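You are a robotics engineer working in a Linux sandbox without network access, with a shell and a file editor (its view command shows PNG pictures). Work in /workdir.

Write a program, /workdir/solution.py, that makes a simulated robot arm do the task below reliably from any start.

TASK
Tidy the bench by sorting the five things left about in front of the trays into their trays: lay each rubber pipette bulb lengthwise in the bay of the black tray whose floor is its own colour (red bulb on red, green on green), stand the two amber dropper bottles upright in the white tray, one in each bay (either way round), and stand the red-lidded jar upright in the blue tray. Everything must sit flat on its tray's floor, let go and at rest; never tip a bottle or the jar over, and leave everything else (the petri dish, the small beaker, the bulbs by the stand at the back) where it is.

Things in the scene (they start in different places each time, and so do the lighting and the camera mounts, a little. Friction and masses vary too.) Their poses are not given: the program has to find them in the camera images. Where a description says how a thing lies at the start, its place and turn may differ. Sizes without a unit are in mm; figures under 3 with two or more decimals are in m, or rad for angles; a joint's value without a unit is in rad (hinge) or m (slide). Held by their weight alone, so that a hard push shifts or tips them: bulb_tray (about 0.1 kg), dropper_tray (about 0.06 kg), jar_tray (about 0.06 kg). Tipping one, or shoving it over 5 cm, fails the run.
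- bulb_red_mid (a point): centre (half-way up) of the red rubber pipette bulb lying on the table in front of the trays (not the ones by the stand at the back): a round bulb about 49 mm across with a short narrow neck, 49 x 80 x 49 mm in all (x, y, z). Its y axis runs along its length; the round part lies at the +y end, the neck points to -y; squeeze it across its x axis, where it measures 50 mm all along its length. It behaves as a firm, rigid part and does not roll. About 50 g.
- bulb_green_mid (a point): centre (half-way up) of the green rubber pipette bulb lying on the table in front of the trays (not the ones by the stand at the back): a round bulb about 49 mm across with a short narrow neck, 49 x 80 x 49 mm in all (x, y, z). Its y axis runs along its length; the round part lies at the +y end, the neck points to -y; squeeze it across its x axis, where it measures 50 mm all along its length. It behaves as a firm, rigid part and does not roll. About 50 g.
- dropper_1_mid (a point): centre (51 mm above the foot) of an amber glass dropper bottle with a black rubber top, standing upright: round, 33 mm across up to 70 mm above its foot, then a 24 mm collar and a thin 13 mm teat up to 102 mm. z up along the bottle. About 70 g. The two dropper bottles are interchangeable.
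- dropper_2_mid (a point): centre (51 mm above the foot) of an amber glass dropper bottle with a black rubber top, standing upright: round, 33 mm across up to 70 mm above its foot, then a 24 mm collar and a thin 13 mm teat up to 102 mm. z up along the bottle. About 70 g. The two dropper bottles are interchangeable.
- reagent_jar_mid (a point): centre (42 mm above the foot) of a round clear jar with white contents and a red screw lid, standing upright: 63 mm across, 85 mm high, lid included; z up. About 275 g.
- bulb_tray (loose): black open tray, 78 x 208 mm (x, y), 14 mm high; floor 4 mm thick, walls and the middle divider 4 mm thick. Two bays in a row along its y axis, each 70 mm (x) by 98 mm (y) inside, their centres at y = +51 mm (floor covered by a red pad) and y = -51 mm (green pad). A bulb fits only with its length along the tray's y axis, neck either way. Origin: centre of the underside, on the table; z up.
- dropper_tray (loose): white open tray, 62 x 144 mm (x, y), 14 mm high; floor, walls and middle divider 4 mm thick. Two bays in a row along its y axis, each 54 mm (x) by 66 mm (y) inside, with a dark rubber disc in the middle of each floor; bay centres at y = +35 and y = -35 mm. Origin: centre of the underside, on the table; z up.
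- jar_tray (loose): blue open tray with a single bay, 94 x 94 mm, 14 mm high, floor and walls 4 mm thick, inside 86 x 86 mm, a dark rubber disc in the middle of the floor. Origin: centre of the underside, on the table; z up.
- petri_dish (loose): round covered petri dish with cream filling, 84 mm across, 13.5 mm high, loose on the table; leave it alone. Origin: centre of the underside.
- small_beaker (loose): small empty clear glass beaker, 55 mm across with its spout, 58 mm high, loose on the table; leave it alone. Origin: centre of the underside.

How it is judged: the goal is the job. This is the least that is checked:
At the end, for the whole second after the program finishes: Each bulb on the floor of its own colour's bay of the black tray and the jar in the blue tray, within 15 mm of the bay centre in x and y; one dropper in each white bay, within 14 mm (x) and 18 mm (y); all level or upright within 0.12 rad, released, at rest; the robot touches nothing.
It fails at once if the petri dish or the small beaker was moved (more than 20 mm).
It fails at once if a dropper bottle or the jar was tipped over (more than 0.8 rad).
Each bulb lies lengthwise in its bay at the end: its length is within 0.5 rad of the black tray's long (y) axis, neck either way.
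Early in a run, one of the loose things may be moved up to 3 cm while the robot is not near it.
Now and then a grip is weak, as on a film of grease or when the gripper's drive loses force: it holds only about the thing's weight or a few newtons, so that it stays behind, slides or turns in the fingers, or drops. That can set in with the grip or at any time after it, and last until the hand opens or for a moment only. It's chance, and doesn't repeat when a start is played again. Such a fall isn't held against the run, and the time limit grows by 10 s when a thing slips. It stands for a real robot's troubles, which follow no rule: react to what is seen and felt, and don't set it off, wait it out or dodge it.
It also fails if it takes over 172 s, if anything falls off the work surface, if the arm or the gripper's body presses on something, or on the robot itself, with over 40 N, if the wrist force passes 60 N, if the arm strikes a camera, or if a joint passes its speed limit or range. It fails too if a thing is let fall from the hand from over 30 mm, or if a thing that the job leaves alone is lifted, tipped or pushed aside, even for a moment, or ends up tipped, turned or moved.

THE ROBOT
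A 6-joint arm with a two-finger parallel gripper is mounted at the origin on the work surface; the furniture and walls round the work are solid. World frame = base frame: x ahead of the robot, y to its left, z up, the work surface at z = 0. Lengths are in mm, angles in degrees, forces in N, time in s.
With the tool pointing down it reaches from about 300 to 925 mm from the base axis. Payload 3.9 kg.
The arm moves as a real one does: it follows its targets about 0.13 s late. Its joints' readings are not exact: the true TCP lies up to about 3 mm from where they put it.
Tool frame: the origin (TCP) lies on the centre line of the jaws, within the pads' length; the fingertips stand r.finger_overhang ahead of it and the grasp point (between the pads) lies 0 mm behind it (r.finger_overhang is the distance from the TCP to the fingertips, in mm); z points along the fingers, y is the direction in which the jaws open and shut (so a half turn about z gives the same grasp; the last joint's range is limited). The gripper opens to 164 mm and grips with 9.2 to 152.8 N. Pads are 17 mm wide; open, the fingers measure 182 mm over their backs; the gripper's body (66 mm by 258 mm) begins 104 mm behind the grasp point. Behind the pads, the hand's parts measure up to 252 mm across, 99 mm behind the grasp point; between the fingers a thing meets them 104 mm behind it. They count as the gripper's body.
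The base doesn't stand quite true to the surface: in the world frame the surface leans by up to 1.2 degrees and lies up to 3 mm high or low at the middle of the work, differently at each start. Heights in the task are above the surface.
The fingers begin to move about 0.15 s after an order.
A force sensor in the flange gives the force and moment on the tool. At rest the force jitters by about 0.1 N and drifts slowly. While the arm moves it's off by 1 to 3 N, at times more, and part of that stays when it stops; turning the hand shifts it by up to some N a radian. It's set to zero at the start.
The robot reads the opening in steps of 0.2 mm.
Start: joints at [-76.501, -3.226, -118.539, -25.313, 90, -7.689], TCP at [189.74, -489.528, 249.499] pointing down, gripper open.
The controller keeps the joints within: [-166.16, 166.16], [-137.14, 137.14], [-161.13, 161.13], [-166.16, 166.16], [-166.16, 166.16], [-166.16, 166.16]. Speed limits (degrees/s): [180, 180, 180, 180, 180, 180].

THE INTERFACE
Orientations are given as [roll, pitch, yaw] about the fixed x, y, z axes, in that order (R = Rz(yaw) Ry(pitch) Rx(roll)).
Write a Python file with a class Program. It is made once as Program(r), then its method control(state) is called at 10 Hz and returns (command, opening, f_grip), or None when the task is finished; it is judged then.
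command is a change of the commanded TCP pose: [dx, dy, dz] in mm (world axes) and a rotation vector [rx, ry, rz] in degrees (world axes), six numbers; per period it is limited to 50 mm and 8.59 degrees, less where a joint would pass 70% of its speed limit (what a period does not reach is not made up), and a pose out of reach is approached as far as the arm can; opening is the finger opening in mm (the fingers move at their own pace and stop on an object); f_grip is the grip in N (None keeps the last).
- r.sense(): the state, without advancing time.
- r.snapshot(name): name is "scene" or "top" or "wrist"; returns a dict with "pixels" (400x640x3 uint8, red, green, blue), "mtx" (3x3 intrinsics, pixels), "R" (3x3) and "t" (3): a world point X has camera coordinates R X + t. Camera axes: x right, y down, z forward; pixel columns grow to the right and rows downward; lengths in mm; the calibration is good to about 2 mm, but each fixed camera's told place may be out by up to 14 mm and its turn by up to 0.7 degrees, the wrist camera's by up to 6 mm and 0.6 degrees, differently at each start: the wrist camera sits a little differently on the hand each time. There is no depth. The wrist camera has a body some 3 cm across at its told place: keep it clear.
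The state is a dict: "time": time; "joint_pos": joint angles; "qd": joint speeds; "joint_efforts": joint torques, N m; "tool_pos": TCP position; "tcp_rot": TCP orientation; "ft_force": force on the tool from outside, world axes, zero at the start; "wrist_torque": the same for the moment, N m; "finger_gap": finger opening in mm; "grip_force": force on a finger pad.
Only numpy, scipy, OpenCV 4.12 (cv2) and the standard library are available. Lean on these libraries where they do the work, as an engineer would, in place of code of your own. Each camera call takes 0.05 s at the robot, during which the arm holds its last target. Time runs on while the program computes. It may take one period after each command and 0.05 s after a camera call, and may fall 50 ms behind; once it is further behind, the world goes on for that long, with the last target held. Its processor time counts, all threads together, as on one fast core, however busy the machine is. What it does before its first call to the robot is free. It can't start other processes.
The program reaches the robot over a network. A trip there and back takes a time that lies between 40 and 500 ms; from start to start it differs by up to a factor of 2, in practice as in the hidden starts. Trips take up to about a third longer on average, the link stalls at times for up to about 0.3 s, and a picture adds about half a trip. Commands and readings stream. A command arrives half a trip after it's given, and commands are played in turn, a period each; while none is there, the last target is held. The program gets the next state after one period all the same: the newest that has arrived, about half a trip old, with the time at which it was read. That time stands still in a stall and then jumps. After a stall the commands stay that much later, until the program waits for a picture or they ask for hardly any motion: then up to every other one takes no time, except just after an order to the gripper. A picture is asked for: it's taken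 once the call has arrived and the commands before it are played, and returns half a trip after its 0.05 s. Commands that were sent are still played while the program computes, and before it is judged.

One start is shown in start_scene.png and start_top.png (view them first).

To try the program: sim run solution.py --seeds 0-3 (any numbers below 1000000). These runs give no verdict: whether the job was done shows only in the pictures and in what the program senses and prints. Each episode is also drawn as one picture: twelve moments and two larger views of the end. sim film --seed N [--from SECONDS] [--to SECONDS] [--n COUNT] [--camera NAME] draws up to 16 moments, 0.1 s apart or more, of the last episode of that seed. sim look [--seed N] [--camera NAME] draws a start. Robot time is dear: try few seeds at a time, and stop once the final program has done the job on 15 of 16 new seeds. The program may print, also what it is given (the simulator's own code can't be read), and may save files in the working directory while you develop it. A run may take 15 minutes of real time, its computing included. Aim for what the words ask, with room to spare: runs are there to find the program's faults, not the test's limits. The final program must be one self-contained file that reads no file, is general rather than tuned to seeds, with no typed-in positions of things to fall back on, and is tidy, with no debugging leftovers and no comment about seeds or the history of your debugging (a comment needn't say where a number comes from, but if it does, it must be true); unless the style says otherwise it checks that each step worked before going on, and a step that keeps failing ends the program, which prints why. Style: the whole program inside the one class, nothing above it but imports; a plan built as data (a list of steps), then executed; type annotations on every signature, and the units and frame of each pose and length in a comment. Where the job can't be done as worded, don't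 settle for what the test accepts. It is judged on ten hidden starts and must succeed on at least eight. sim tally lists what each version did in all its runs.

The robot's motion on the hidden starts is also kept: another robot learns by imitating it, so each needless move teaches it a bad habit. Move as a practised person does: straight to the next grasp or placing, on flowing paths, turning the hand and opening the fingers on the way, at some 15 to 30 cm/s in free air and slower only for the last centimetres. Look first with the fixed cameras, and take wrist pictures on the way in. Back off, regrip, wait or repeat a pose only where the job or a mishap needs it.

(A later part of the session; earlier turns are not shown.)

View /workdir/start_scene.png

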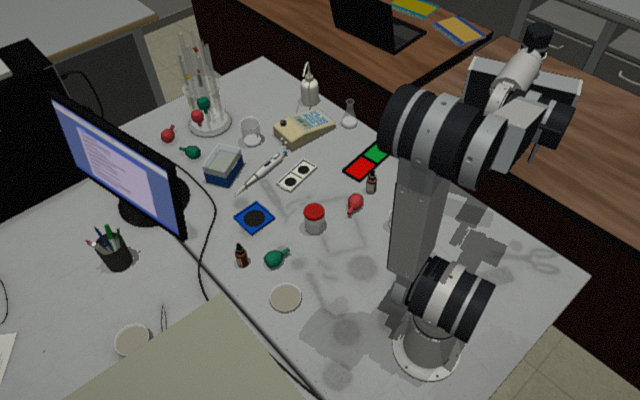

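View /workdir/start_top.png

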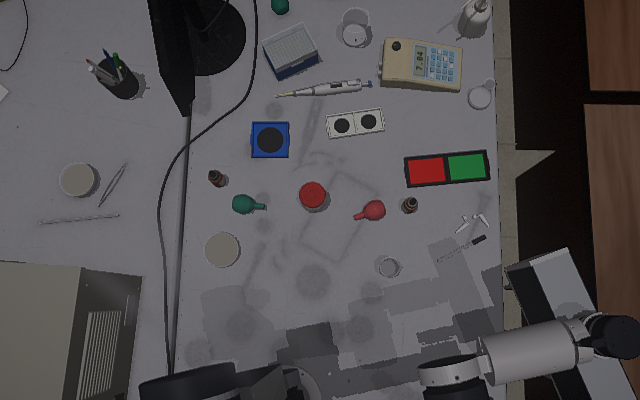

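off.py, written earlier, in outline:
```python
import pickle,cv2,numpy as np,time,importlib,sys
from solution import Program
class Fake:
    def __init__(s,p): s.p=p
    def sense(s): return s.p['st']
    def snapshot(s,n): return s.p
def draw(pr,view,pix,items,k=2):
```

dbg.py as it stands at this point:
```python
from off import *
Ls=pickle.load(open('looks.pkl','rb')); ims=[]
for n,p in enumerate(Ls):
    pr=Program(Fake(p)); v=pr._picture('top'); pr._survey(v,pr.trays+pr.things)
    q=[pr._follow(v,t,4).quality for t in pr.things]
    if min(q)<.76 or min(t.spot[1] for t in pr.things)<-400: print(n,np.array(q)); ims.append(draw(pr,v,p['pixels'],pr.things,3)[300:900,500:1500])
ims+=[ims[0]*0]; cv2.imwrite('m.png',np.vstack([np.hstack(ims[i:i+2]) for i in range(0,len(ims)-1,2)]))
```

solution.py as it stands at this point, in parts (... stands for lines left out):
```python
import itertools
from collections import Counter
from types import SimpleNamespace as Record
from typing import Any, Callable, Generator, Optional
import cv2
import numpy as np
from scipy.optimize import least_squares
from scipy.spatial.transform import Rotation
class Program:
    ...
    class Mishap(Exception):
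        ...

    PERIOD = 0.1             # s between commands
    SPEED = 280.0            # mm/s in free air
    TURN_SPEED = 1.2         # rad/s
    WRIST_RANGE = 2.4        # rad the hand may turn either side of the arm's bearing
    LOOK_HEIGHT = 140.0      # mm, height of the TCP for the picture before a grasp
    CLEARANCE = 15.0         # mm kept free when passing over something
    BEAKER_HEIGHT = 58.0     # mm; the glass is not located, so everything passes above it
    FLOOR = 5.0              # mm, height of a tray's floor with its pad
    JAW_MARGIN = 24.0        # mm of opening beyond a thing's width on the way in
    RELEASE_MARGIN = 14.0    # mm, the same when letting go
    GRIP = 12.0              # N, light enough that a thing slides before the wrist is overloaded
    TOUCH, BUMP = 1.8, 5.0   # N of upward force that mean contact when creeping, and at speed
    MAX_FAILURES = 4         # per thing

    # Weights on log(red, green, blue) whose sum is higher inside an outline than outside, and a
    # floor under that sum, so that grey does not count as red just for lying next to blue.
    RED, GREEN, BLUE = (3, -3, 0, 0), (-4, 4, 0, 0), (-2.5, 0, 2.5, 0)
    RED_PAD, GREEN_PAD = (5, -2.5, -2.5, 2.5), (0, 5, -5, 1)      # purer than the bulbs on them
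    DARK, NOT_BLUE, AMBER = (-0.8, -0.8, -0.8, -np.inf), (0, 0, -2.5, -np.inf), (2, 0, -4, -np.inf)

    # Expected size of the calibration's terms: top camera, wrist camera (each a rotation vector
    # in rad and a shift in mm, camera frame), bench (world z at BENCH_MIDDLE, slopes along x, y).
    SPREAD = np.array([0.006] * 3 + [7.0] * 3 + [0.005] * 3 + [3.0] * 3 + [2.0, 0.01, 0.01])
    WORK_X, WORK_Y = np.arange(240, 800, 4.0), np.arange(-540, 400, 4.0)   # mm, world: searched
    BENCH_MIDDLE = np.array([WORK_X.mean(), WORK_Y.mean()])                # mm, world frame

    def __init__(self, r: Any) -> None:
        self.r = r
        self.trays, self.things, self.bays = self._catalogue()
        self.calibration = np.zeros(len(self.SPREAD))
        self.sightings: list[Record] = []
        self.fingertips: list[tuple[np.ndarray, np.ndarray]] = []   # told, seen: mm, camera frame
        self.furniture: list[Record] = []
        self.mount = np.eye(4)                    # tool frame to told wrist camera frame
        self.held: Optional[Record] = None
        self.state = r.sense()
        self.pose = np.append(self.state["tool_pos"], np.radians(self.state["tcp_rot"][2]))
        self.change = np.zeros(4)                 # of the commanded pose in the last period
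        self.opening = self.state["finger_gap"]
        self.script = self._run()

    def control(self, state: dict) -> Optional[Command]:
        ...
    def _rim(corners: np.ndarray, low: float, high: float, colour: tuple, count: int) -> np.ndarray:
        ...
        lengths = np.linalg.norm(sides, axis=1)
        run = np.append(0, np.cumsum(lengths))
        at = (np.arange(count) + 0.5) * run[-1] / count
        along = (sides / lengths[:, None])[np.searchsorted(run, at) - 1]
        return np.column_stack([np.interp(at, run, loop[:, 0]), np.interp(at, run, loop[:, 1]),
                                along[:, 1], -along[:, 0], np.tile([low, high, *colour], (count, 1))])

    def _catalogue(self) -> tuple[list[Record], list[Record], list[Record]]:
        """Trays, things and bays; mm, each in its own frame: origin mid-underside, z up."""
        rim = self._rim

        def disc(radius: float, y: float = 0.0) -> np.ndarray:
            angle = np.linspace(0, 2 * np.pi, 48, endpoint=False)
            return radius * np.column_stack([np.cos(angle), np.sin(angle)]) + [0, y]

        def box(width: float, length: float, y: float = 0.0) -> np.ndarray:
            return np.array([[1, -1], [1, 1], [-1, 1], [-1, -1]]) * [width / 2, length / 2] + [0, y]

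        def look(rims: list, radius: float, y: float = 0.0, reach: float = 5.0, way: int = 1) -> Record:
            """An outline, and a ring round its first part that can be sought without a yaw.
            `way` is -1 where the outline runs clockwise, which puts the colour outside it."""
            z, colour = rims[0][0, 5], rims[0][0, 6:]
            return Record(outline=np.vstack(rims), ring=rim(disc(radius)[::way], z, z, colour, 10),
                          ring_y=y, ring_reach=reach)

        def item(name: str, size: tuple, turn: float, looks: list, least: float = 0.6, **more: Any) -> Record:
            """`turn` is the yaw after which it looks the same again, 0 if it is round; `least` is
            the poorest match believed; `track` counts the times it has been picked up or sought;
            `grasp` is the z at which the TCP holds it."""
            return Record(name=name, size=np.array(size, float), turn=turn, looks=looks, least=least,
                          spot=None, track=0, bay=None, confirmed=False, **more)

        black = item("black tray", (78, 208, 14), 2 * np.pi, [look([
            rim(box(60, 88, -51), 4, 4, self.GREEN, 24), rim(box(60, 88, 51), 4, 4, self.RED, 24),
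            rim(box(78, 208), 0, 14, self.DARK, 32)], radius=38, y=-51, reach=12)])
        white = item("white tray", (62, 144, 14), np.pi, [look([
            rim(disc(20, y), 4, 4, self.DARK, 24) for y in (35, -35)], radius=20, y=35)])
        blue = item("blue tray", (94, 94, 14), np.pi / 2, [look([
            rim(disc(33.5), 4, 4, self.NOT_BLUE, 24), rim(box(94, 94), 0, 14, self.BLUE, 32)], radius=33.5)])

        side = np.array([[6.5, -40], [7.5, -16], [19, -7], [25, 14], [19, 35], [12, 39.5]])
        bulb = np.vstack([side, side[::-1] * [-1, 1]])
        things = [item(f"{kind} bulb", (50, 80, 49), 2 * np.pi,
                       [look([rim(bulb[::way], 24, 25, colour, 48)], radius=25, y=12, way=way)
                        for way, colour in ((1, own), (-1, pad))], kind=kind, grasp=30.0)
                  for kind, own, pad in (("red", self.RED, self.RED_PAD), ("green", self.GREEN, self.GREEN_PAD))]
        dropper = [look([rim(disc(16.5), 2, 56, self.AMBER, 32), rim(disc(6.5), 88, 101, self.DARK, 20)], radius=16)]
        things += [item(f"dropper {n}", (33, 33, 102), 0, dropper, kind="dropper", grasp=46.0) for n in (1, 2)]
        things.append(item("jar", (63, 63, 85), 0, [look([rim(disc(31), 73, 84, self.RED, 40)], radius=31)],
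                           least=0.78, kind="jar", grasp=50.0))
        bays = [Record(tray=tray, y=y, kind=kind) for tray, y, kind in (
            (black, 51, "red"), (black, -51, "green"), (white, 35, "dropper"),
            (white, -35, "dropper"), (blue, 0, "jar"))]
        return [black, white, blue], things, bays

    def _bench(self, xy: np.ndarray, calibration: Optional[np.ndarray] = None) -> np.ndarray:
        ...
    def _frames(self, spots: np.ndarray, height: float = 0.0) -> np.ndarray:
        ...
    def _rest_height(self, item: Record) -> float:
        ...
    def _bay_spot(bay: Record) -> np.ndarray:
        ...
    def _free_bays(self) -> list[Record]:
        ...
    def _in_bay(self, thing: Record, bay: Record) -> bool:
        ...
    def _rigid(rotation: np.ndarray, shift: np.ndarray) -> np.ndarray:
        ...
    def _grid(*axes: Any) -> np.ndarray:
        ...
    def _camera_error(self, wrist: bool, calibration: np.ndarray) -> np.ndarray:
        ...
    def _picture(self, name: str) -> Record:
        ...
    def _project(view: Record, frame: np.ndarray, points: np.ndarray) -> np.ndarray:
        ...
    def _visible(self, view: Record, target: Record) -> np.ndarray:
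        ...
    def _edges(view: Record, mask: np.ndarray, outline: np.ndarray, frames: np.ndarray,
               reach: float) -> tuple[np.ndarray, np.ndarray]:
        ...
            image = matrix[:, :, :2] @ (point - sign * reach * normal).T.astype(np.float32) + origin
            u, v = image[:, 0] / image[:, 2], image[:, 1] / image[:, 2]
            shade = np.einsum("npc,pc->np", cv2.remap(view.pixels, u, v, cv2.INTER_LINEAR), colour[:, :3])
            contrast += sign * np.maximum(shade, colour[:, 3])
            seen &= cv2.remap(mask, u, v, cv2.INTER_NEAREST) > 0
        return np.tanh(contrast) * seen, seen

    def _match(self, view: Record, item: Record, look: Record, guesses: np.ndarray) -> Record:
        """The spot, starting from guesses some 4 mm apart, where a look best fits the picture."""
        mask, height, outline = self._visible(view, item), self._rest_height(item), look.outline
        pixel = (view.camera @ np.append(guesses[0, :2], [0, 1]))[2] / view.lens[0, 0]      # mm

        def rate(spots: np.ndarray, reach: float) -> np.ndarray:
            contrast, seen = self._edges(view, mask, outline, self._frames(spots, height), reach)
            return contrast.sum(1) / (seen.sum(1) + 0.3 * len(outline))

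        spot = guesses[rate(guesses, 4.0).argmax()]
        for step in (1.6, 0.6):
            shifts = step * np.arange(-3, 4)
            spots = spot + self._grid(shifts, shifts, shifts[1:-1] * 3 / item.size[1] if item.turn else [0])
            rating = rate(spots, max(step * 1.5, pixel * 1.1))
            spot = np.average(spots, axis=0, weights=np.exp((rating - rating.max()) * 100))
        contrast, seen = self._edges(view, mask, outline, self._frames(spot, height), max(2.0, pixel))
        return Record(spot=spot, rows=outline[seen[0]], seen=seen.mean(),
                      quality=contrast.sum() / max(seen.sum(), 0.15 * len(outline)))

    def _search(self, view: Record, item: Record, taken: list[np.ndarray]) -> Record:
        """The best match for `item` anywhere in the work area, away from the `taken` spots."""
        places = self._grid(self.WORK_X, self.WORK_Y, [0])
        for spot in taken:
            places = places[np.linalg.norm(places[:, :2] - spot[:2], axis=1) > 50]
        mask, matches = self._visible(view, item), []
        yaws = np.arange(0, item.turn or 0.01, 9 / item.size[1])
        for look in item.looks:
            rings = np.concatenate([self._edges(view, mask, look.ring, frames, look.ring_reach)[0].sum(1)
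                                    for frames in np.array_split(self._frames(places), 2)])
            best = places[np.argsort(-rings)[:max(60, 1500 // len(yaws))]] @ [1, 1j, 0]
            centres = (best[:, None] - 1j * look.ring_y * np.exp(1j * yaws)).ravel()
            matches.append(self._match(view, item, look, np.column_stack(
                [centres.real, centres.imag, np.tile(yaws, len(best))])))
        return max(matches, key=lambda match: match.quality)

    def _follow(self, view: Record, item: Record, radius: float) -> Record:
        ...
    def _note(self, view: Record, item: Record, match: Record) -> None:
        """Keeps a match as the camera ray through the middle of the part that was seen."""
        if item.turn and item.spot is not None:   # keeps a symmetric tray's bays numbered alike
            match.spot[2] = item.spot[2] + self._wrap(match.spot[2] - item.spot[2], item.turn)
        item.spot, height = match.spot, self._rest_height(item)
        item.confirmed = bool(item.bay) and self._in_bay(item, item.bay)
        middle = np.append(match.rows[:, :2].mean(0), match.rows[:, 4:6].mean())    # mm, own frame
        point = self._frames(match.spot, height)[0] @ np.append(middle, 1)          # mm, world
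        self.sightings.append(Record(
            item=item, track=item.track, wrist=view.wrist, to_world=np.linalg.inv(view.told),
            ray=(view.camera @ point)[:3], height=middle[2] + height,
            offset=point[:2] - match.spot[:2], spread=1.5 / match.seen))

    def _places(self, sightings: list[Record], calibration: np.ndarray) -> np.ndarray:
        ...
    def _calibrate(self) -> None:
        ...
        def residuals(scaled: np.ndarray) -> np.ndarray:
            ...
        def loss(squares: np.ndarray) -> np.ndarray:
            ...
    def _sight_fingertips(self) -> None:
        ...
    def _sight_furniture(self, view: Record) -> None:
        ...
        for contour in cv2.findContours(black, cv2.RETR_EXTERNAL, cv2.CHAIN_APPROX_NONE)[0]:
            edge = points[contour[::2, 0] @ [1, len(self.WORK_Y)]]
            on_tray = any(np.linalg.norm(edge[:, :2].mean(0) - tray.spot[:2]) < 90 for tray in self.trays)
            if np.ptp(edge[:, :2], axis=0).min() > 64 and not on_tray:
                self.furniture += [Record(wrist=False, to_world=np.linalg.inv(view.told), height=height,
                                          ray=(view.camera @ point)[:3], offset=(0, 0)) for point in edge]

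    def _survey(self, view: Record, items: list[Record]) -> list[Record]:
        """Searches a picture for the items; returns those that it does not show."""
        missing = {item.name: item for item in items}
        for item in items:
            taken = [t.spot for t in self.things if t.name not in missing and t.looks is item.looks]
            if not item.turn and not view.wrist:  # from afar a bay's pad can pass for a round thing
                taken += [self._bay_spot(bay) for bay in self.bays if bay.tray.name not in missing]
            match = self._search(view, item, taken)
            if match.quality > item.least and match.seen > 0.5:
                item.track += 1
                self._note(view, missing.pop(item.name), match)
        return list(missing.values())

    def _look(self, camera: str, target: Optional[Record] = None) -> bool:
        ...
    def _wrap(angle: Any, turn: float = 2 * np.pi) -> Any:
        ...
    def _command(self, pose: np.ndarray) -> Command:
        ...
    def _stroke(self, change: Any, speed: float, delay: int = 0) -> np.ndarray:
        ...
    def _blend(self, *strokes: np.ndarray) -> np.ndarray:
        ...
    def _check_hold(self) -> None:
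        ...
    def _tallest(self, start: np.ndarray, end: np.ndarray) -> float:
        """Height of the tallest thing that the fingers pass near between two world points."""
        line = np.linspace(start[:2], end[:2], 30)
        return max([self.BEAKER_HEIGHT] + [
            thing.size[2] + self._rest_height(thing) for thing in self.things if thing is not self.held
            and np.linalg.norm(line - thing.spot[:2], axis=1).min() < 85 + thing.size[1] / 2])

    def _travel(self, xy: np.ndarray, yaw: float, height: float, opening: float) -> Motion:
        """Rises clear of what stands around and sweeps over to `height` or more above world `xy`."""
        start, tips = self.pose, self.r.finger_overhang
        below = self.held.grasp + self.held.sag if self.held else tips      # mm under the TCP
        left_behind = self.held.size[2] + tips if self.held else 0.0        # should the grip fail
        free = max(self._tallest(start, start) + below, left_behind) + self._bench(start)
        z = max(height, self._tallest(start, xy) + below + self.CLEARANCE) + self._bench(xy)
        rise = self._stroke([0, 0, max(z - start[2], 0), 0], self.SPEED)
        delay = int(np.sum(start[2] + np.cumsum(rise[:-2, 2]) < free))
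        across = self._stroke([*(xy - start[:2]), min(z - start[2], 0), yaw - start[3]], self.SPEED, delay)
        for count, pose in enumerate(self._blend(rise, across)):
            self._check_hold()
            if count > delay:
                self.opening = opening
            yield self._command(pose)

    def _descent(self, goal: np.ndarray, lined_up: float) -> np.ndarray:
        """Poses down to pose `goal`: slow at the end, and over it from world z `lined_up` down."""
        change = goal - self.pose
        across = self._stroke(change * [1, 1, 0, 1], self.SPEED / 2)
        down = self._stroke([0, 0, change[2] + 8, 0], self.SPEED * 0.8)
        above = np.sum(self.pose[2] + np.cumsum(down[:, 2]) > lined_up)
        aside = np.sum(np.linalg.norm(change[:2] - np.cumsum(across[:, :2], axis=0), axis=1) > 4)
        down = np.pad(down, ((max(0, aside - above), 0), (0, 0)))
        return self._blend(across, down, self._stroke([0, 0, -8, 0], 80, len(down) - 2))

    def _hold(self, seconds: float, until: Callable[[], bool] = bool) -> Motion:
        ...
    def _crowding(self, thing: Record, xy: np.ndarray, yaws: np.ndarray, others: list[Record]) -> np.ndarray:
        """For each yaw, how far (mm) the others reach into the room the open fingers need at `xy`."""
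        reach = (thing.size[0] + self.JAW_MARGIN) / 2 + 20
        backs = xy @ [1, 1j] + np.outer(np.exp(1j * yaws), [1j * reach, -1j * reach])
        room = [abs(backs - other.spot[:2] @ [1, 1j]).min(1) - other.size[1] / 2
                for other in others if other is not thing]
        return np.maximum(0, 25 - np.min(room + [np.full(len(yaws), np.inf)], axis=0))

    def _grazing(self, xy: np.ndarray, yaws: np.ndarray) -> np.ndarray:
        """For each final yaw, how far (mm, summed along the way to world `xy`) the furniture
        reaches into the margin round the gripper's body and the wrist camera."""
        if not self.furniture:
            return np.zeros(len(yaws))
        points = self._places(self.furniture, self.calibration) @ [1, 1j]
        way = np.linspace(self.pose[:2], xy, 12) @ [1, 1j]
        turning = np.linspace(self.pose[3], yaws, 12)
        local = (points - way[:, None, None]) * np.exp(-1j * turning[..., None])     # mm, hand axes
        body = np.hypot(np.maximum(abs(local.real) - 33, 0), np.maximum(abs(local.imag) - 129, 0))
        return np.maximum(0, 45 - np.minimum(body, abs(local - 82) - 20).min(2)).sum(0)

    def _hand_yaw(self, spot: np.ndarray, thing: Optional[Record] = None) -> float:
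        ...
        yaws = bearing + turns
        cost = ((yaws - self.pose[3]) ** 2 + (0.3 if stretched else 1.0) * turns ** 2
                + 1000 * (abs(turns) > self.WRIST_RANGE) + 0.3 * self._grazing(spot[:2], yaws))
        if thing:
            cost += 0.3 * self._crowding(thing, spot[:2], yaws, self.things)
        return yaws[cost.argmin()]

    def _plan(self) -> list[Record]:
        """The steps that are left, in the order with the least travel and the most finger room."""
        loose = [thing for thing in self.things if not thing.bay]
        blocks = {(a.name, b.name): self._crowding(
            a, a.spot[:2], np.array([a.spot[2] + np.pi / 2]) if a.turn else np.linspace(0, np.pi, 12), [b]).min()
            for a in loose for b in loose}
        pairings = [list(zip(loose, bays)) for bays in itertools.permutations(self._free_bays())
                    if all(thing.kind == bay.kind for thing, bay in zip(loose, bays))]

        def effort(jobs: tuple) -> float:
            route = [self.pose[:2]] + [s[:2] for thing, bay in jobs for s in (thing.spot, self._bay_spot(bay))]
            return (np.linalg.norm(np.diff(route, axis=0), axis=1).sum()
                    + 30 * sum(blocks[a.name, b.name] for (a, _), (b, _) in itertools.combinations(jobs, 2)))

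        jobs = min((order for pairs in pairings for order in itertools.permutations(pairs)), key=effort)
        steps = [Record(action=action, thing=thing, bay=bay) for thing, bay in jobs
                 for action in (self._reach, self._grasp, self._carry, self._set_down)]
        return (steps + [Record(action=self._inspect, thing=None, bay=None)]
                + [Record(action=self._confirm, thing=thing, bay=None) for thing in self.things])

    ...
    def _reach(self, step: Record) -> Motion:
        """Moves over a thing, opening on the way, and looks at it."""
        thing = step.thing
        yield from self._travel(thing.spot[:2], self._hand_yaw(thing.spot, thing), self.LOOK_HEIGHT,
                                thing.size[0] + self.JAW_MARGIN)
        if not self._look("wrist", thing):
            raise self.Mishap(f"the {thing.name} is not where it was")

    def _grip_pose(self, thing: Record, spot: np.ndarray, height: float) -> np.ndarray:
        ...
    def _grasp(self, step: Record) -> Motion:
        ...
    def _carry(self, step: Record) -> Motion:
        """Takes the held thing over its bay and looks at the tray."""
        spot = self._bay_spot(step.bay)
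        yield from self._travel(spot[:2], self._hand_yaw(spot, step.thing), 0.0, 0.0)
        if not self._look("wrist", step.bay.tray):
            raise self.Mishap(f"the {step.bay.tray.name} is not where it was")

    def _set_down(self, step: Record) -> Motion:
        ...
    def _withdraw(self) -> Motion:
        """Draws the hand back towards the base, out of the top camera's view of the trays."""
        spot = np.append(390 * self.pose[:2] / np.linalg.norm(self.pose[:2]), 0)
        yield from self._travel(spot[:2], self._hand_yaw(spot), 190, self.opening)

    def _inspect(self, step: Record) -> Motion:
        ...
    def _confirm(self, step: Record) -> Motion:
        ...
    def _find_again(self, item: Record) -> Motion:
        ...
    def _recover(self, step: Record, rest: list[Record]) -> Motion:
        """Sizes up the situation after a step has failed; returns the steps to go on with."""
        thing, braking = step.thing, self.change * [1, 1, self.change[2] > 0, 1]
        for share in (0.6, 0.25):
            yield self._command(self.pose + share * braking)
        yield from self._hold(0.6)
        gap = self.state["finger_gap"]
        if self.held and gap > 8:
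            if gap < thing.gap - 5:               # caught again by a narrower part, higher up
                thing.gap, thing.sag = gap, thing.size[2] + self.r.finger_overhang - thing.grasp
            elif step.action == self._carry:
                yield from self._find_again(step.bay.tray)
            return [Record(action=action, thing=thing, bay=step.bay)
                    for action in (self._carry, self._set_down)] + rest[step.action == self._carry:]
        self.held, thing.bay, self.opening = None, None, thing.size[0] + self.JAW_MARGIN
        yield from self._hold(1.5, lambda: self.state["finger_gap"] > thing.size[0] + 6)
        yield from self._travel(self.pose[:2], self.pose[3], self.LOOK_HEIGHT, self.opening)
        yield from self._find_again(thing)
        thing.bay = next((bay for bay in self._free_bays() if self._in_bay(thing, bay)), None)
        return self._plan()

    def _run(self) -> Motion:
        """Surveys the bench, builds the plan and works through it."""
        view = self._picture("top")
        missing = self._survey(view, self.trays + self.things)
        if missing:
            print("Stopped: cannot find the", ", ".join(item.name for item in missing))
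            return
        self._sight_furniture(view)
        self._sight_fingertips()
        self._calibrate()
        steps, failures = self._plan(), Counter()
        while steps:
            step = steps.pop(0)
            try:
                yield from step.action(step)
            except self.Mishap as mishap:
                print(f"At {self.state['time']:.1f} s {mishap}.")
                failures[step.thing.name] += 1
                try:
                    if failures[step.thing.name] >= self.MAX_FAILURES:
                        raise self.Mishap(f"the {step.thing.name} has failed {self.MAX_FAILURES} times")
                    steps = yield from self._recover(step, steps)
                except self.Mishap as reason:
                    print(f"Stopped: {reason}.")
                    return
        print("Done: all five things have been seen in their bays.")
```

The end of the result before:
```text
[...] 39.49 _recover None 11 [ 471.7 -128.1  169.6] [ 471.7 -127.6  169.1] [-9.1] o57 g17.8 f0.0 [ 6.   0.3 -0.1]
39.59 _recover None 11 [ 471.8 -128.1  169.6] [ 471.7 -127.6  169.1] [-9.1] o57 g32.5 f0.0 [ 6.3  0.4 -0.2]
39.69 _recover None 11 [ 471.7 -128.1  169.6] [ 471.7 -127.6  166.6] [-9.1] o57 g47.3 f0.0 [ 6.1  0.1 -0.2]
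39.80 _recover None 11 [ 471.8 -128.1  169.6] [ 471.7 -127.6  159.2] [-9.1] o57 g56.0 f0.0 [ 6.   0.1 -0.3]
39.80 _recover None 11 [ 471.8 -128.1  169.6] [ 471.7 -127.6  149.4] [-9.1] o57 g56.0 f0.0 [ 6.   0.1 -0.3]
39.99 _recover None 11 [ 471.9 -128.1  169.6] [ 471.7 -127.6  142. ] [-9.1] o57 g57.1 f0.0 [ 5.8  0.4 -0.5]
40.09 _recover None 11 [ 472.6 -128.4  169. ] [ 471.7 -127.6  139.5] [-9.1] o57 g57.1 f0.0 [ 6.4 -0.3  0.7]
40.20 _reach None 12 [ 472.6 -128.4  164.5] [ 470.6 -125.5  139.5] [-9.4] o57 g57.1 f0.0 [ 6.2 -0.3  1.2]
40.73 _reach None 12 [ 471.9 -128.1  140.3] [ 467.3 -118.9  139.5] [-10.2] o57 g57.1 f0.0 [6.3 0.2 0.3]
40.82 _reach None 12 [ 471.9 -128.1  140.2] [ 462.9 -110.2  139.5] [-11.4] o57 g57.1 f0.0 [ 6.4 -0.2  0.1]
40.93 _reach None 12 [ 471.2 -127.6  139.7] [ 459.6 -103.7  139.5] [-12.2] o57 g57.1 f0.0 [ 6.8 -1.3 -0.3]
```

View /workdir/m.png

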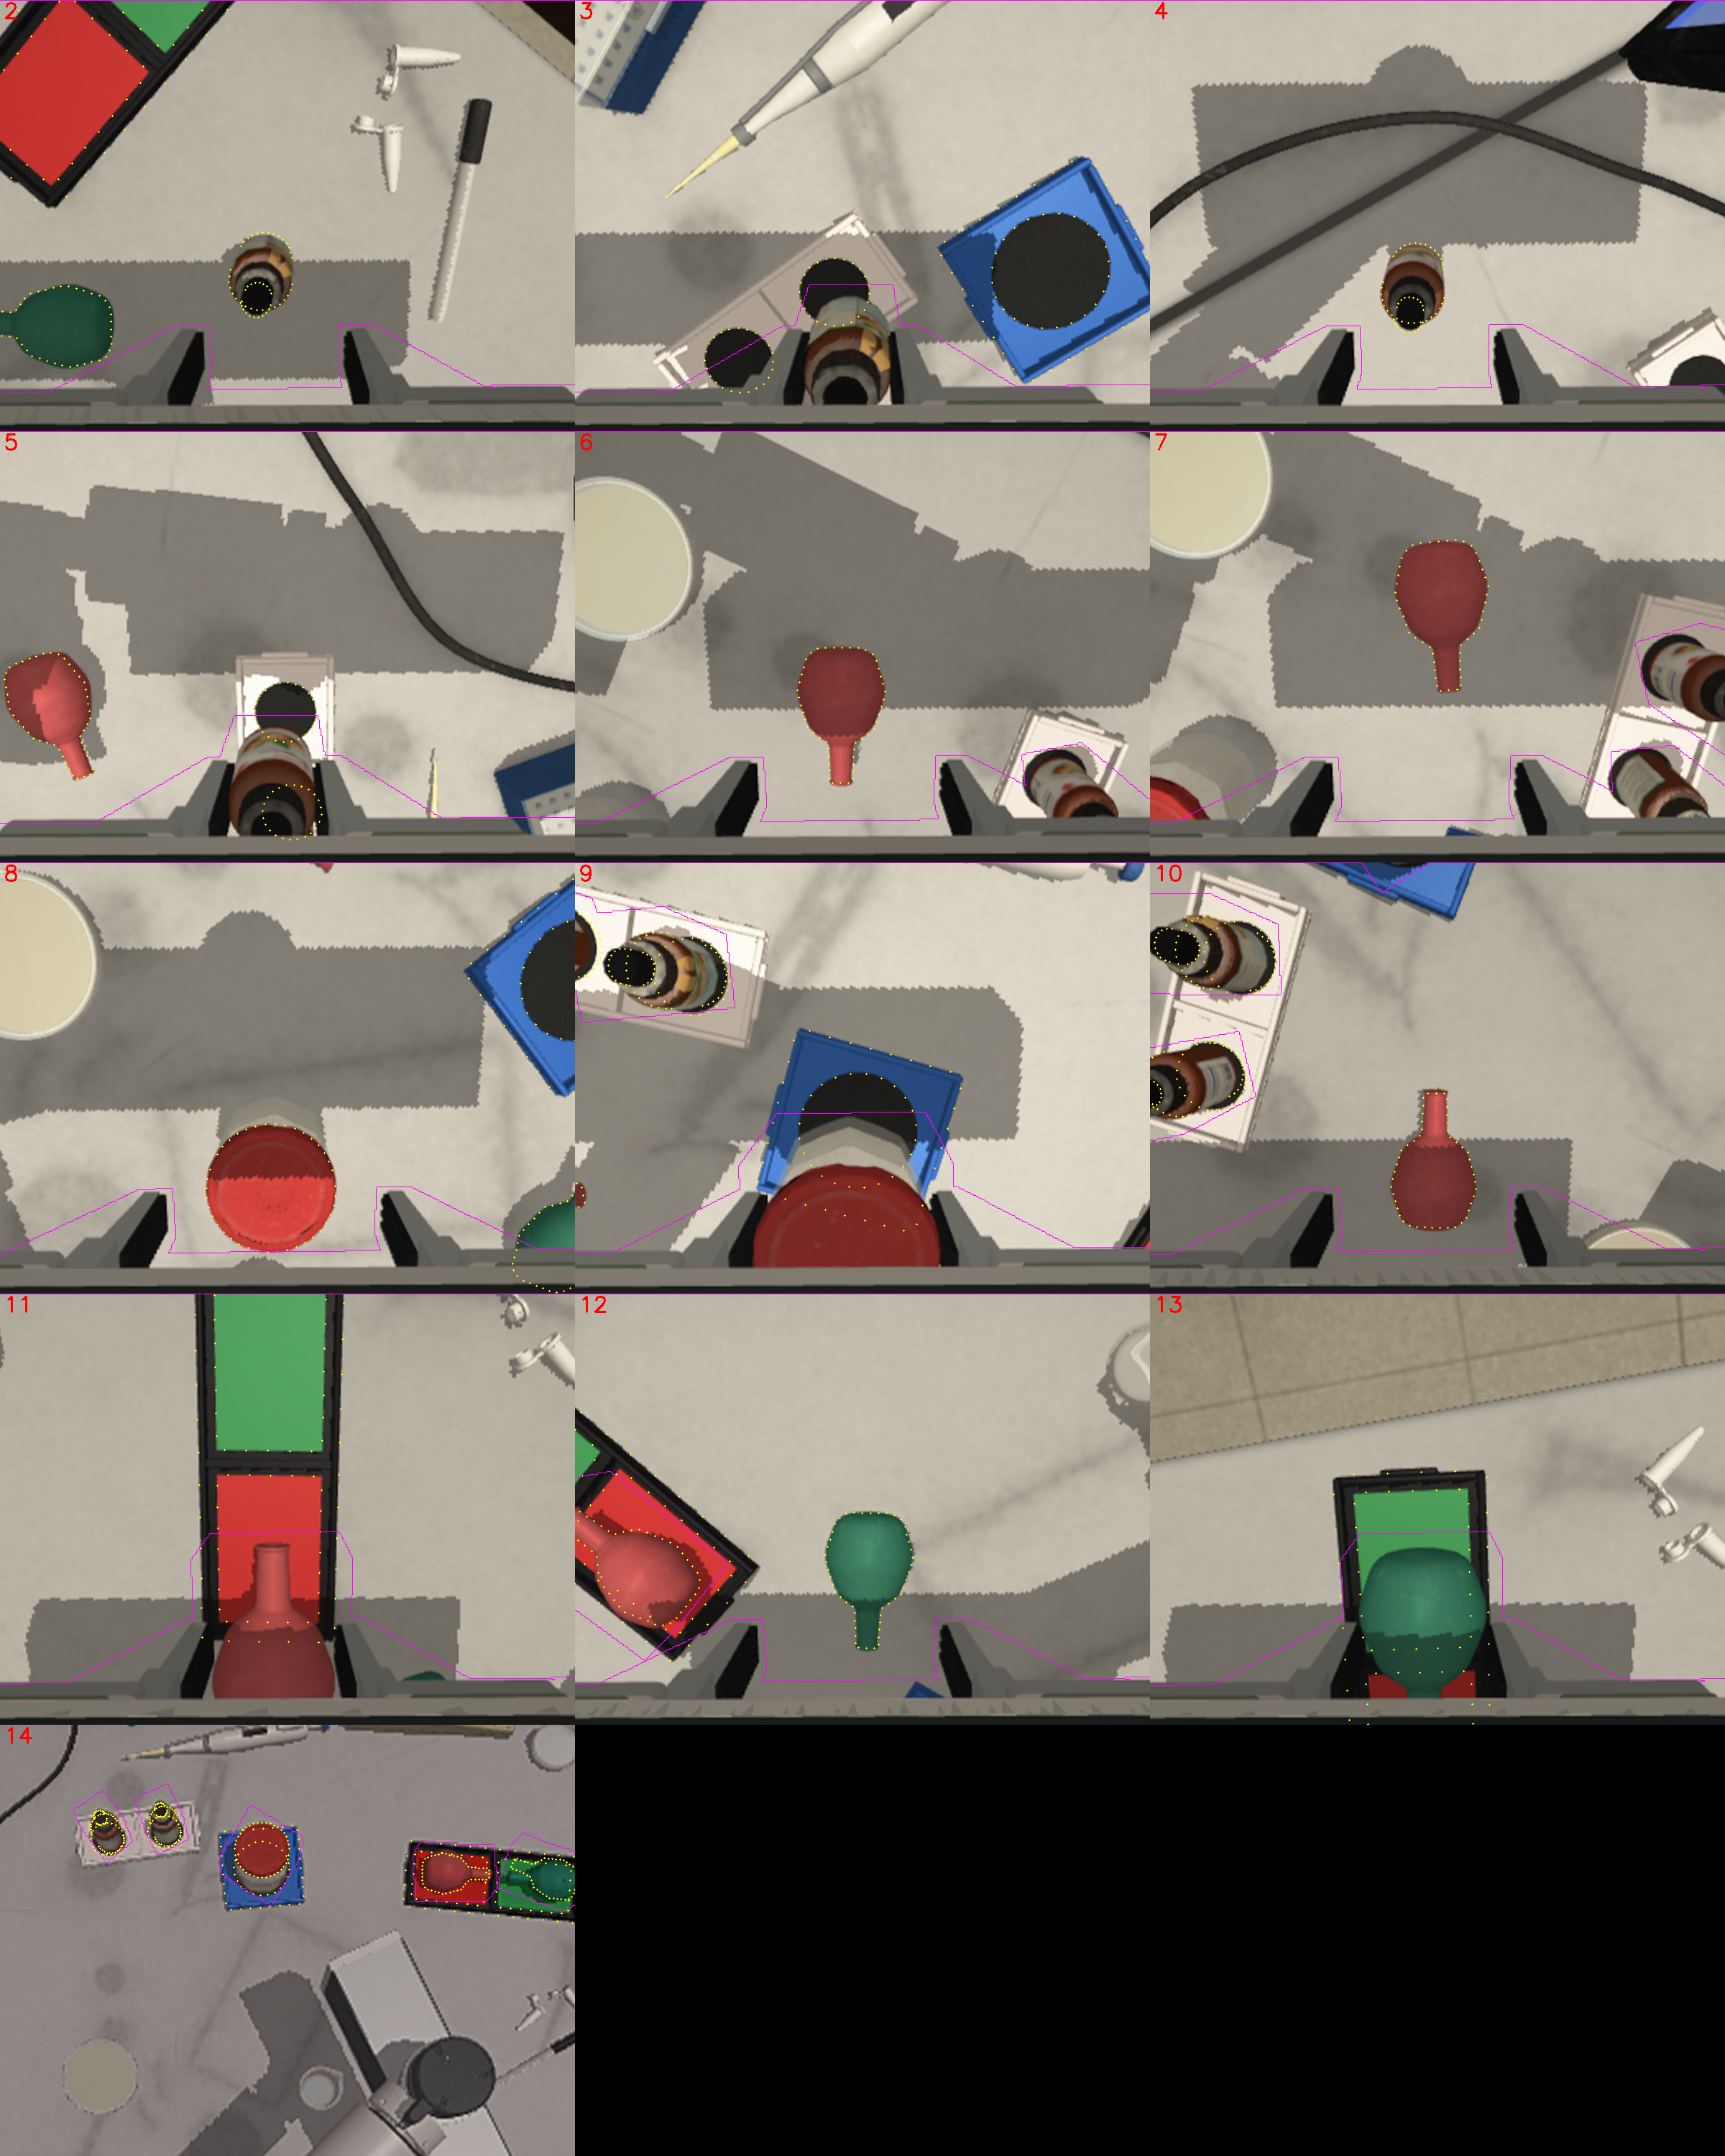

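```bash
cd /workdir; cat > dbg.py <<'E'
from off import *
Ls=pickle.load(open('looks.pkl','rb')); out=[]
for n,p in enumerate(Ls):
    pr=Program(Fake(p)); v=pr._picture('top'); pr._survey(v,pr.trays+pr.things)
    a=np.linspace(0,2*np.pi,24,endpoint=False); d=lambda r:r*np.c_[np.cos(a),np.sin(a)]; B=(3,3,3,-np.inf)
    o=np.vstack([pr._rim(d(26),56,56,B,24),pr._rim(d(21)[::-1],56,56,B,24)])
    pl=pr._grid(np.arange(230,470,2.),np.arange(-400,0,2.),[0])
    for t in pr.things: pl=pl[np.linalg.norm(pl[:,:2]-t.spot[:2],axis=1)>45]
    r=pr._edges(v,np.ones((400,640),np.uint8),o,pr._frames(pl),2.5)[0].mean(1); b=pl[r.argmax()]
    g=min((np.linalg.norm(b[:2]-t.spot[:2])-25-t.size[0]/2,t.name) for t in pr.things)
    u,w=pr._project(v,np.eye(4),b+[0,0,56]).astype(int); im=cv2.resize(np.pad(p['pixels'],((60,60),(60,60),(0,0)))[w+10:w+110,u+10:u+110,::-1],(200,200)); cv2.putText(im,f'{g[0]:.0f} {r.max():.2f}',(3,15),0,.5,(0,255,255)); out.append((g[0],im))
out.sort(key=lambda x:x[0]); cv2.imwrite('m.png',np.vstack([np.hstack([x[1] for x in out[i:i+10]]) for i in range(0,60,10)]))
E
python3 dbg.py
```

View /workdir/m.png

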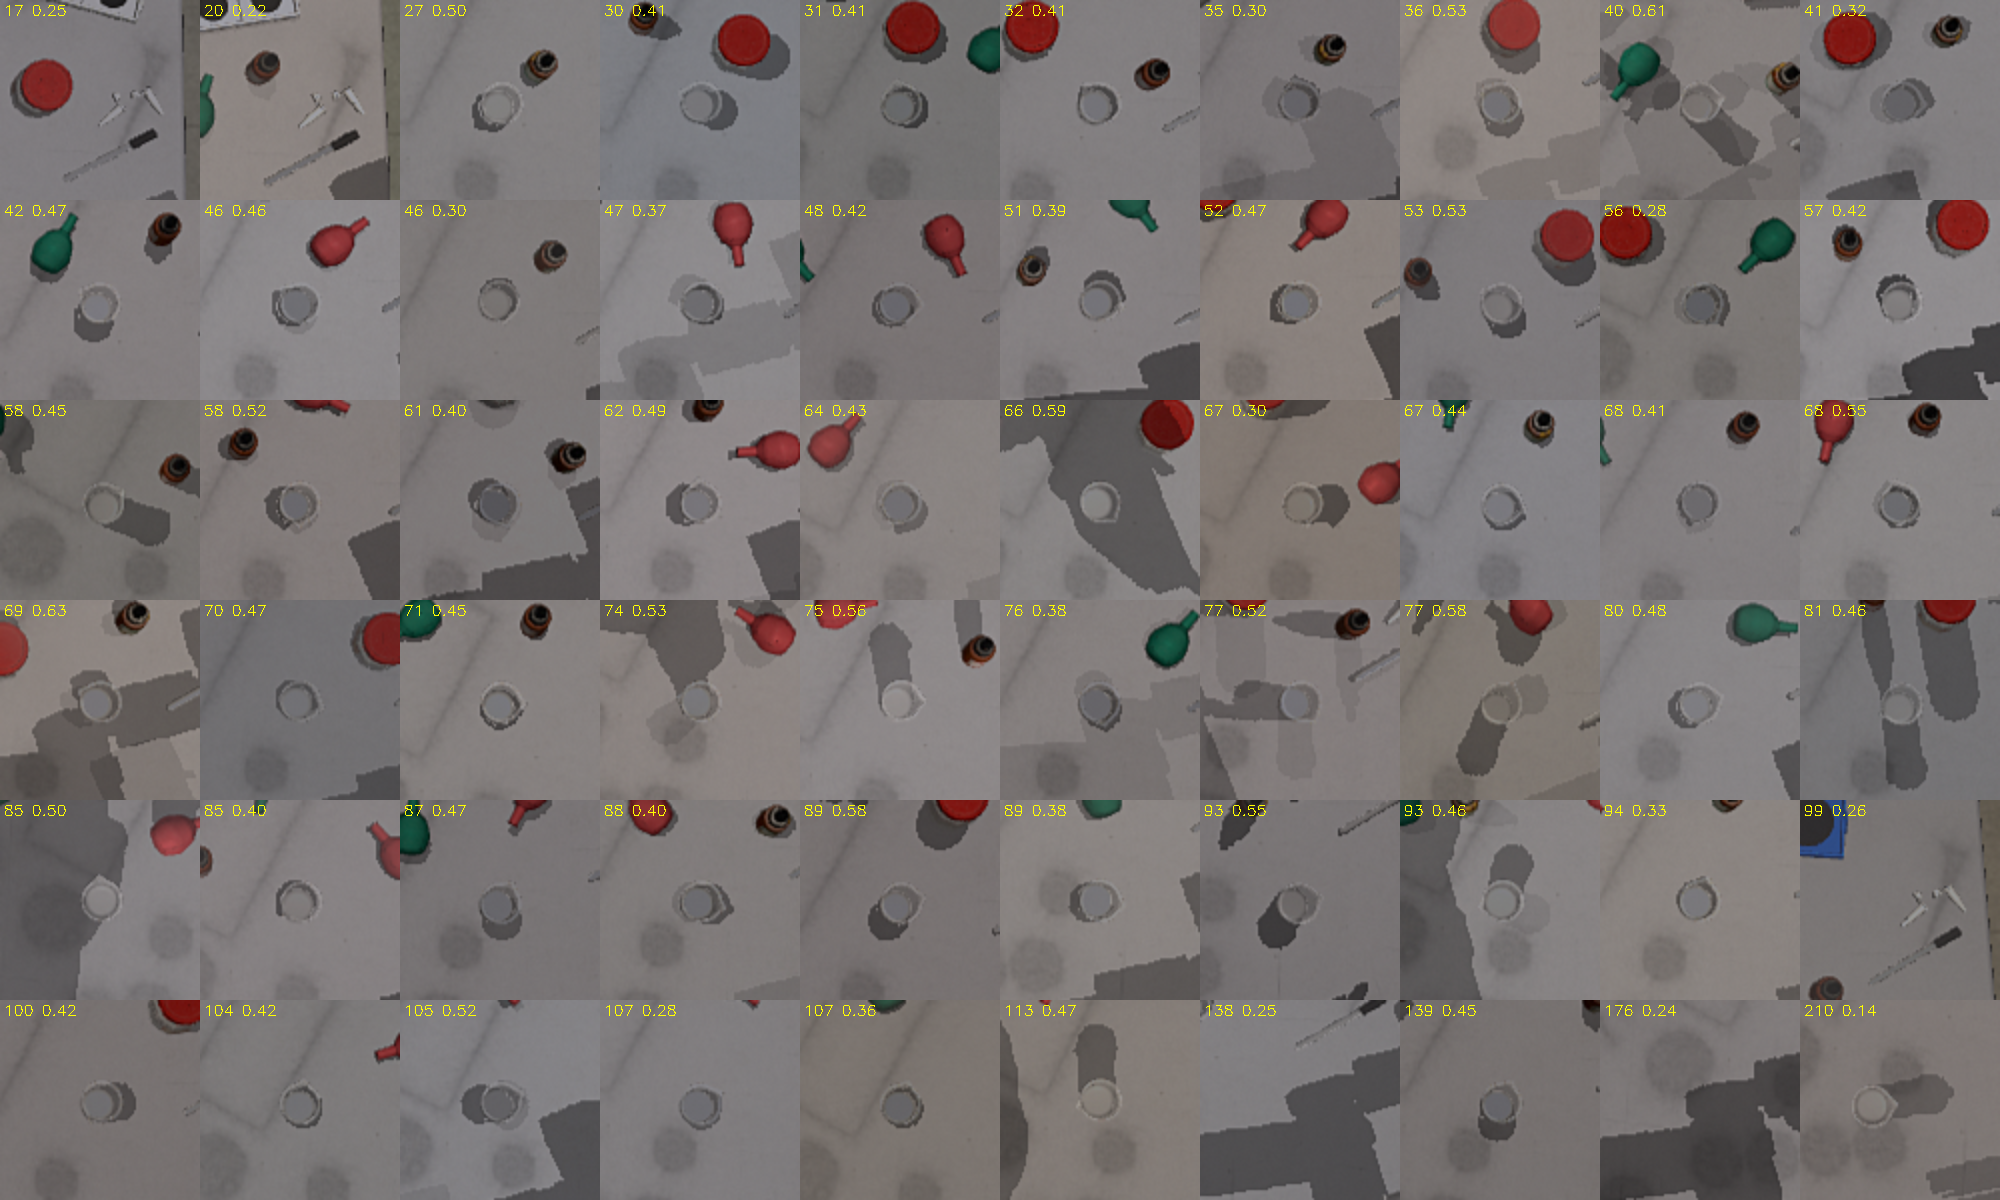

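```bash
cd /workdir; python3 - <<'E'
s=open('solution.py').read()
def rep(a,b):
    global s
    assert a in s,a
    s=s.replace(a,b)
def cut(a,b,new):
    global s
    i=s.index(a); j=s.index(b,i); s=s[:i]+new+s[j:]
rep("    BEAKER_HEIGHT = 58.0     # mm; the glass is not located, so everything passes above it\n","")
rep("JAW_MARGIN = 24.0","JAW_MARGIN = 22.0")
rep("AMBER = (-0.8, -0.8, -0.8, -np.inf), (0, 0, -2.5, -np.inf), (2, 0, -4, -np.inf)\n","AMBER = (-0.8, -0.8, -0.8, -np.inf), (0, 0, -2.5, -np.inf), (2, 0, -4, -np.inf)\n    BRIGHT = (3, 3, 3, -np.inf)\n")
rep("self.trays, self.things, self.bays = self._catalogue()","self.trays, self.things, self.bays, self.beaker = self._catalogue()")
rep('''-> tuple[list[Record], list[Record], list[Record]]:
        """Trays, things and bays;''','''-> tuple[list[Record], list[Record], list[Record], Record]:
        """Trays, things, bays, beaker;''')
rep("        return [black, white, blue], things, bays\n",'''        beaker = item("beaker", (55, 55, 58), 0, [look([
            rim(disc(26), 56, 56, self.BRIGHT, 24), rim(disc(21)[::-1], 56, 56, self.BRIGHT, 24)], radius=26)])
        return [black, white, blue], things, bays, beaker
''')
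rep("spread=1.5 / match.seen))","spread=(6.0 if item.bay else 1.5) / match.seen))")
rep('''    def _survey(''','''    def _sight_beaker(self, view: Record) -> None:
        """Takes the best bright ring in front of the trays for the beaker's rim. Glass is too
        faint to be sure of, so this only steers the jaws, and everything passes above its height."""
        front = min(tray.spot[0] for tray in self.trays) - 70                     # mm, world x
        places = self._grid(np.arange(self.WORK_X[0], front, 3.0), np.arange(*self.WORK_Y[[0, -1]], 3.0), [0])
        for thing in self.things:
            places = places[np.linalg.norm(places[:, :2] - thing.spot[:2], axis=1) > 55]
        outline = self.beaker.looks[0].outline
        spot = places[self._rate_all(view, self.beaker, outline, places, 2.5).argmax()]
        self._note(view, self.beaker, Record(spot=spot, rows=outline, seen=1.0))

    def _survey(''')
rep('''    def _match(''','''    def _rate_all(self, view: Record, item: Record, outline: np.ndarray, spots: np.ndarray,
                  reach: float) -> np.ndarray:
        """Total contrast along the outline for each of very many spots."""
        mask = self._visible(view, item)
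        return np.concatenate([self._edges(view, mask, outline, frames, reach)[0].sum(1)
                               for frames in np.array_split(self._frames(spots), 1 + len(spots) // 4000)])

    def _match(''')
cut("        mask, matches = self._visible(view, item), []","            best = places",'''        yaws, matches = np.arange(0, item.turn or 0.01, 9 / item.size[1]), []
        for look in item.looks:
            rings = self._rate_all(view, item, look.ring, places, look.ring_reach)
''')
rep("max([self.BEAKER_HEIGHT] + [","max([self.beaker.size[2]] + [")
cut("    def _travel(","    def _descent(",'''    def _grazing(self, poses: np.ndarray, furniture: np.ndarray) -> float:
        """Cost of bringing the gripper's body or the wrist camera near the furniture (world x + iy)."""
        local = (furniture - (poses[:, :2] @ [1, 1j])[:, None]) * np.exp(-1j * poses[:, 3:])   # mm, hand axes
        body = np.hypot(np.maximum(abs(local.real) - 33, 0), np.maximum(abs(local.imag) - 129, 0))
        short = 45 - np.minimum(body, abs(local - 82) - 20).min(1, initial=45)      # mm of margin missing
        return (short.max() ** 2 + short[-1] ** 2) / 100

    def _route(self, spot: np.ndarray, height: float, thing: Optional[Record]) -> tuple[np.ndarray, int]:
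        """Poses that rise clear of what stands around and sweep to `height` or more above `spot`,
        and the period in which the sweep begins. The hand turns on the way, to the yaw that suits
        `thing` there; near furniture it turns early or late."""
        start, tips = self.pose, self.r.finger_overhang
        below = self.held.grasp + self.held.sag if self.held else tips      # mm under the TCP
        left_behind = self.held.size[2] + tips if self.held else 0.0        # should the grip fail
        free = max(self._tallest(start, start) + below, left_behind) + self._bench(start)
        z = max(height, self._tallest(start, spot) + below + self.CLEARANCE) + self._bench(spot)
        rise = self._stroke([0, 0, max(z - start[2], 0), 0], self.SPEED)
        delay = int(np.sum(start[2] + np.cumsum(rise[:-2, 2]) < free))
        shift = np.array([*(spot - start[:3])[:2], min(z - start[2], 0), 0])
        furniture = self._places(self.furniture, self.calibration) @ [1, 1j] if self.furniture else np.zeros(0)
        least, best = np.inf, None
        for cost, yaw in self._yaws(spot, thing):
            if cost >= least:
                break
            turn = np.array([0, 0, 0, yaw - start[3]])
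            routes = [self._blend(rise, self._stroke(shift + turn, self.SPEED, delay))] + [
                self._blend(rise, self._stroke(shift, self.SPEED, delay + max(lead, 0)),
                            self._stroke(turn, self.SPEED, delay + max(-lead, 0))) for lead in (0, -4, 4, -8, 8)]
            for route in routes:
                total = cost + self._grazing(route, furniture) + 0.1 * max(0, len(route) - len(routes[0]))
                if total < least:
                    least, best = total, route
        return best, delay

    def _travel(self, spot: np.ndarray, height: float, opening: float, thing: Optional[Record] = None) -> Motion:
        """Follows the route to above `spot`, setting the opening once the fingers are in free air."""
        route, delay = self._route(spot, height, thing)
        for count, pose in enumerate(route):
            self._check_hold()
            if count > delay:
                self.opening = opening
            yield self._command(pose)

''')
cut("    def _grazing(self, xy","    def _plan(",'''    def _yaws(self, spot: np.ndarray, thing: Optional[Record]) -> list[tuple[float, float]]:
        """(cost, yaw) of the ways to arrive over `spot`, best first: little turning, finger room."""
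        bearing, stretched = np.arctan2(spot[1], spot[0]), thing and thing.turn
        turns = (self._wrap(spot[2] + np.array([0.5, -0.5]) * np.pi - bearing) if stretched
                 else np.linspace(-1.9, 1.9, 27))
        turns = turns[abs(turns) < self.WRIST_RANGE]
        yaws = bearing + turns
        cost = (yaws - self.pose[3]) ** 2 + (0.3 if stretched else 0.6) * turns ** 2
        if thing:
            cost += 0.3 * self._crowding(thing, spot[:2], yaws, self.things + [self.beaker])
        return sorted(zip(cost, yaws))

''')
rep('''    def _plan(self) -> list[Record]:
        """The steps that are left, in the order with the least travel and the most finger room."""''','''    def _plan(self, first: Optional[Record] = None) -> list[Record]:
        """The steps that are left, from the thing `first` on if one is given, in the order with
        the least travel and the most finger room."""''')
rep("            return (np.linalg.norm(np.diff(route, axis=0), axis=1).sum()\n","            return (np.linalg.norm(np.diff(route, axis=0), axis=1).sum() - 1000 * any(t is first for t, _ in jobs[:1])\n")
rep('''self._travel(thing.spot[:2], self._hand_yaw(thing.spot, thing), self.LOOK_HEIGHT,
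                                thing.size[0] + self.JAW_MARGIN)''','self._travel(thing.spot, self.LOOK_HEIGHT, thing.size[0] + self.JAW_MARGIN, thing)')
rep('''        spot = self._bay_spot(step.bay)
        yield from self._travel(spot[:2], self._hand_yaw(spot, step.thing), 0.0, 0.0)''','''        yield from self._travel(self._bay_spot(step.bay), 0.0, 0.0, step.thing)''')
rep("self._travel(spot[:2], self._hand_yaw(spot), 190, self.opening)","self._travel(spot, 190, self.opening)")
rep("        yield from self._hold(0.6)\n        gap","        yield from self._hold(0.6, lambda: not self.held or self.state[\"finger_gap\"] < 8)\n        gap")
cut("        yield from self._hold(1.5, lambda","        yield from self._find_again(thing)",'''        rise = self._bench(self.pose) + self.LOOK_HEIGHT - self.pose[2]
        if gap > 8:                               # the fingers may still be round it
            yield from self._hold(1.5, lambda: self.state["finger_gap"] > thing.size[0] + 6)
        for pose in self._blend(self._stroke([0, 0, max(rise, 0), 0], self.SPEED)):
            yield self._command(pose)
''')
rep("        return self._plan()\n","        return self._plan(first=thing)\n")
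rep("        self._sight_furniture(view)\n","        self._sight_furniture(view)\n        self._sight_beaker(view)\n")
open('solution.py','w').write(s)
E
cat > dry.py <<'E'
# kinematic dry run over the still pictures: clearances and joint range along the planned routes
from off import *
Ls=pickle.load(open('looks.pkl','rb')); res=[]; tm=0
for n,p in enumerate(Ls):
    pr=Program(Fake(p)); v=pr._picture('top'); t0=time.process_time(); pr._survey(v,pr.trays+pr.things); pr._sight_furniture(v); t1=time.process_time(); pr._sight_beaker(v); t2=time.process_time()
    if not pr.furniture: print(n,'nofurn'); continue
    F=pr._places(pr.furniture,pr.calibration)@[1,1j]; poses=[]
    def go(spot,h,t):
        global tm
        t0=time.process_time(); r,_=pr._route(spot,h,t); tm=max(tm,time.process_time()-t0); poses.extend(r); pr.pose=r[-1].copy(); pr.pose[2]=45
    for st in pr._plan()[:20:4]:
        t=st.thing; go(t.spot,140,t); pr.held=t; t.sag=0; s=pr._bay_spot(st.bay); go(s,0,t); pr.held=None; t.bay=st.bay; t.spot=s
    go(np.append(390*pr.pose[:2]/np.linalg.norm(pr.pose[:2]),0),190,None)
    P=np.array(poses); l=(F-(P[:,:2]@[1,1j])[:,None])*np.exp(-1j*P[:,3:])
    d=np.minimum(np.hypot(np.maximum(abs(l.real)-33,0),np.maximum(abs(l.imag)-129,0)),abs(l-82)-20).min()
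    res.append((n,d,np.degrees(abs(P[:,3]-np.arctan2(P[:,1],P[:,0])).max()),np.hypot(P[:,0],P[:,1]).min(),len(P),np.degrees(abs(np.diff(P[:,3])).sum()),*pr.beaker.spot[:2]))
r=np.array(res); print(r[np.argsort(r[:,1])[:8]]); print(r.min(0),r.max(0),r.mean(0),tm,t1-t0,t2-t1,sep='\n'); print(r[:,6:].round().T)
E
OMP_NUM_THREADS=1 python3 dry.py
```

```text
23 nofurn
[[  21.     15.24  112.59  390.    193.    366.16  423.   -450.  ]
 [  48.     18.43  108.86  390.    180.    181.71  375.   -234.  ]
 [  54.     21.19  118.57  390.    167.    160.88  378.   -231.  ]
 [   4.     21.2   114.3   390.    191.    260.32  351.   -231.  ]
 [  44.     21.43  106.92  390.    188.    263.77  366.   -198.  ]
 [  38.     22.87  108.86  390.    186.    337.18  375.   -204.  ]
 [  58.     23.66  108.86  390.    182.    205.78  327.   -249.  ]
 [   9.     26.17   79.88  390.    172.    256.1   366.   -282.  ]]
[   0.     15.24   49.41  316.98  159.    160.88  252.   -531.  ]
[  59.     87.34  136.94  390.    217.    501.7   426.   -138.  ]
[  29.61   44.21  101.39  387.56  186.75  343.05  351.   -282.  ]
0.018247542000001005
0.47193000100000404
0.07934001199999585
[[ 315.  342.  369.  357.  351.  357.  318.  315.  351.  366.  339.  321.  426.  297.  348.  303.  252.  351.  309.  348.  351.  423.  426.  393.  375.  312.  342.
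   393.  369.  339.  321.  309.  312.  348.  423.  375.  351.  375.  363.  351.  363.  384.  291.  366.  357.  255.  354.  375.  363.  342.  333.  330.  357.  378.
   354.  423.  426.  327.  345.]
 [-249. -234. -264. -255. -231. -240. -186. -249. -210. -282. -150. -219. -447. -531. -249. -531. -246. -213. -528. -204. -252. -450. -450. -222. -168. -243. -237.
  -414. -243. -186. -237. -216. -288. -276. -444. -246. -183. -204. -261. -228. -255. -456. -528. -198. -252. -303. -246. -234. -159. -192. -138. -240. -345. -231.
  -261. -465. -447. -249. -273.]]
```

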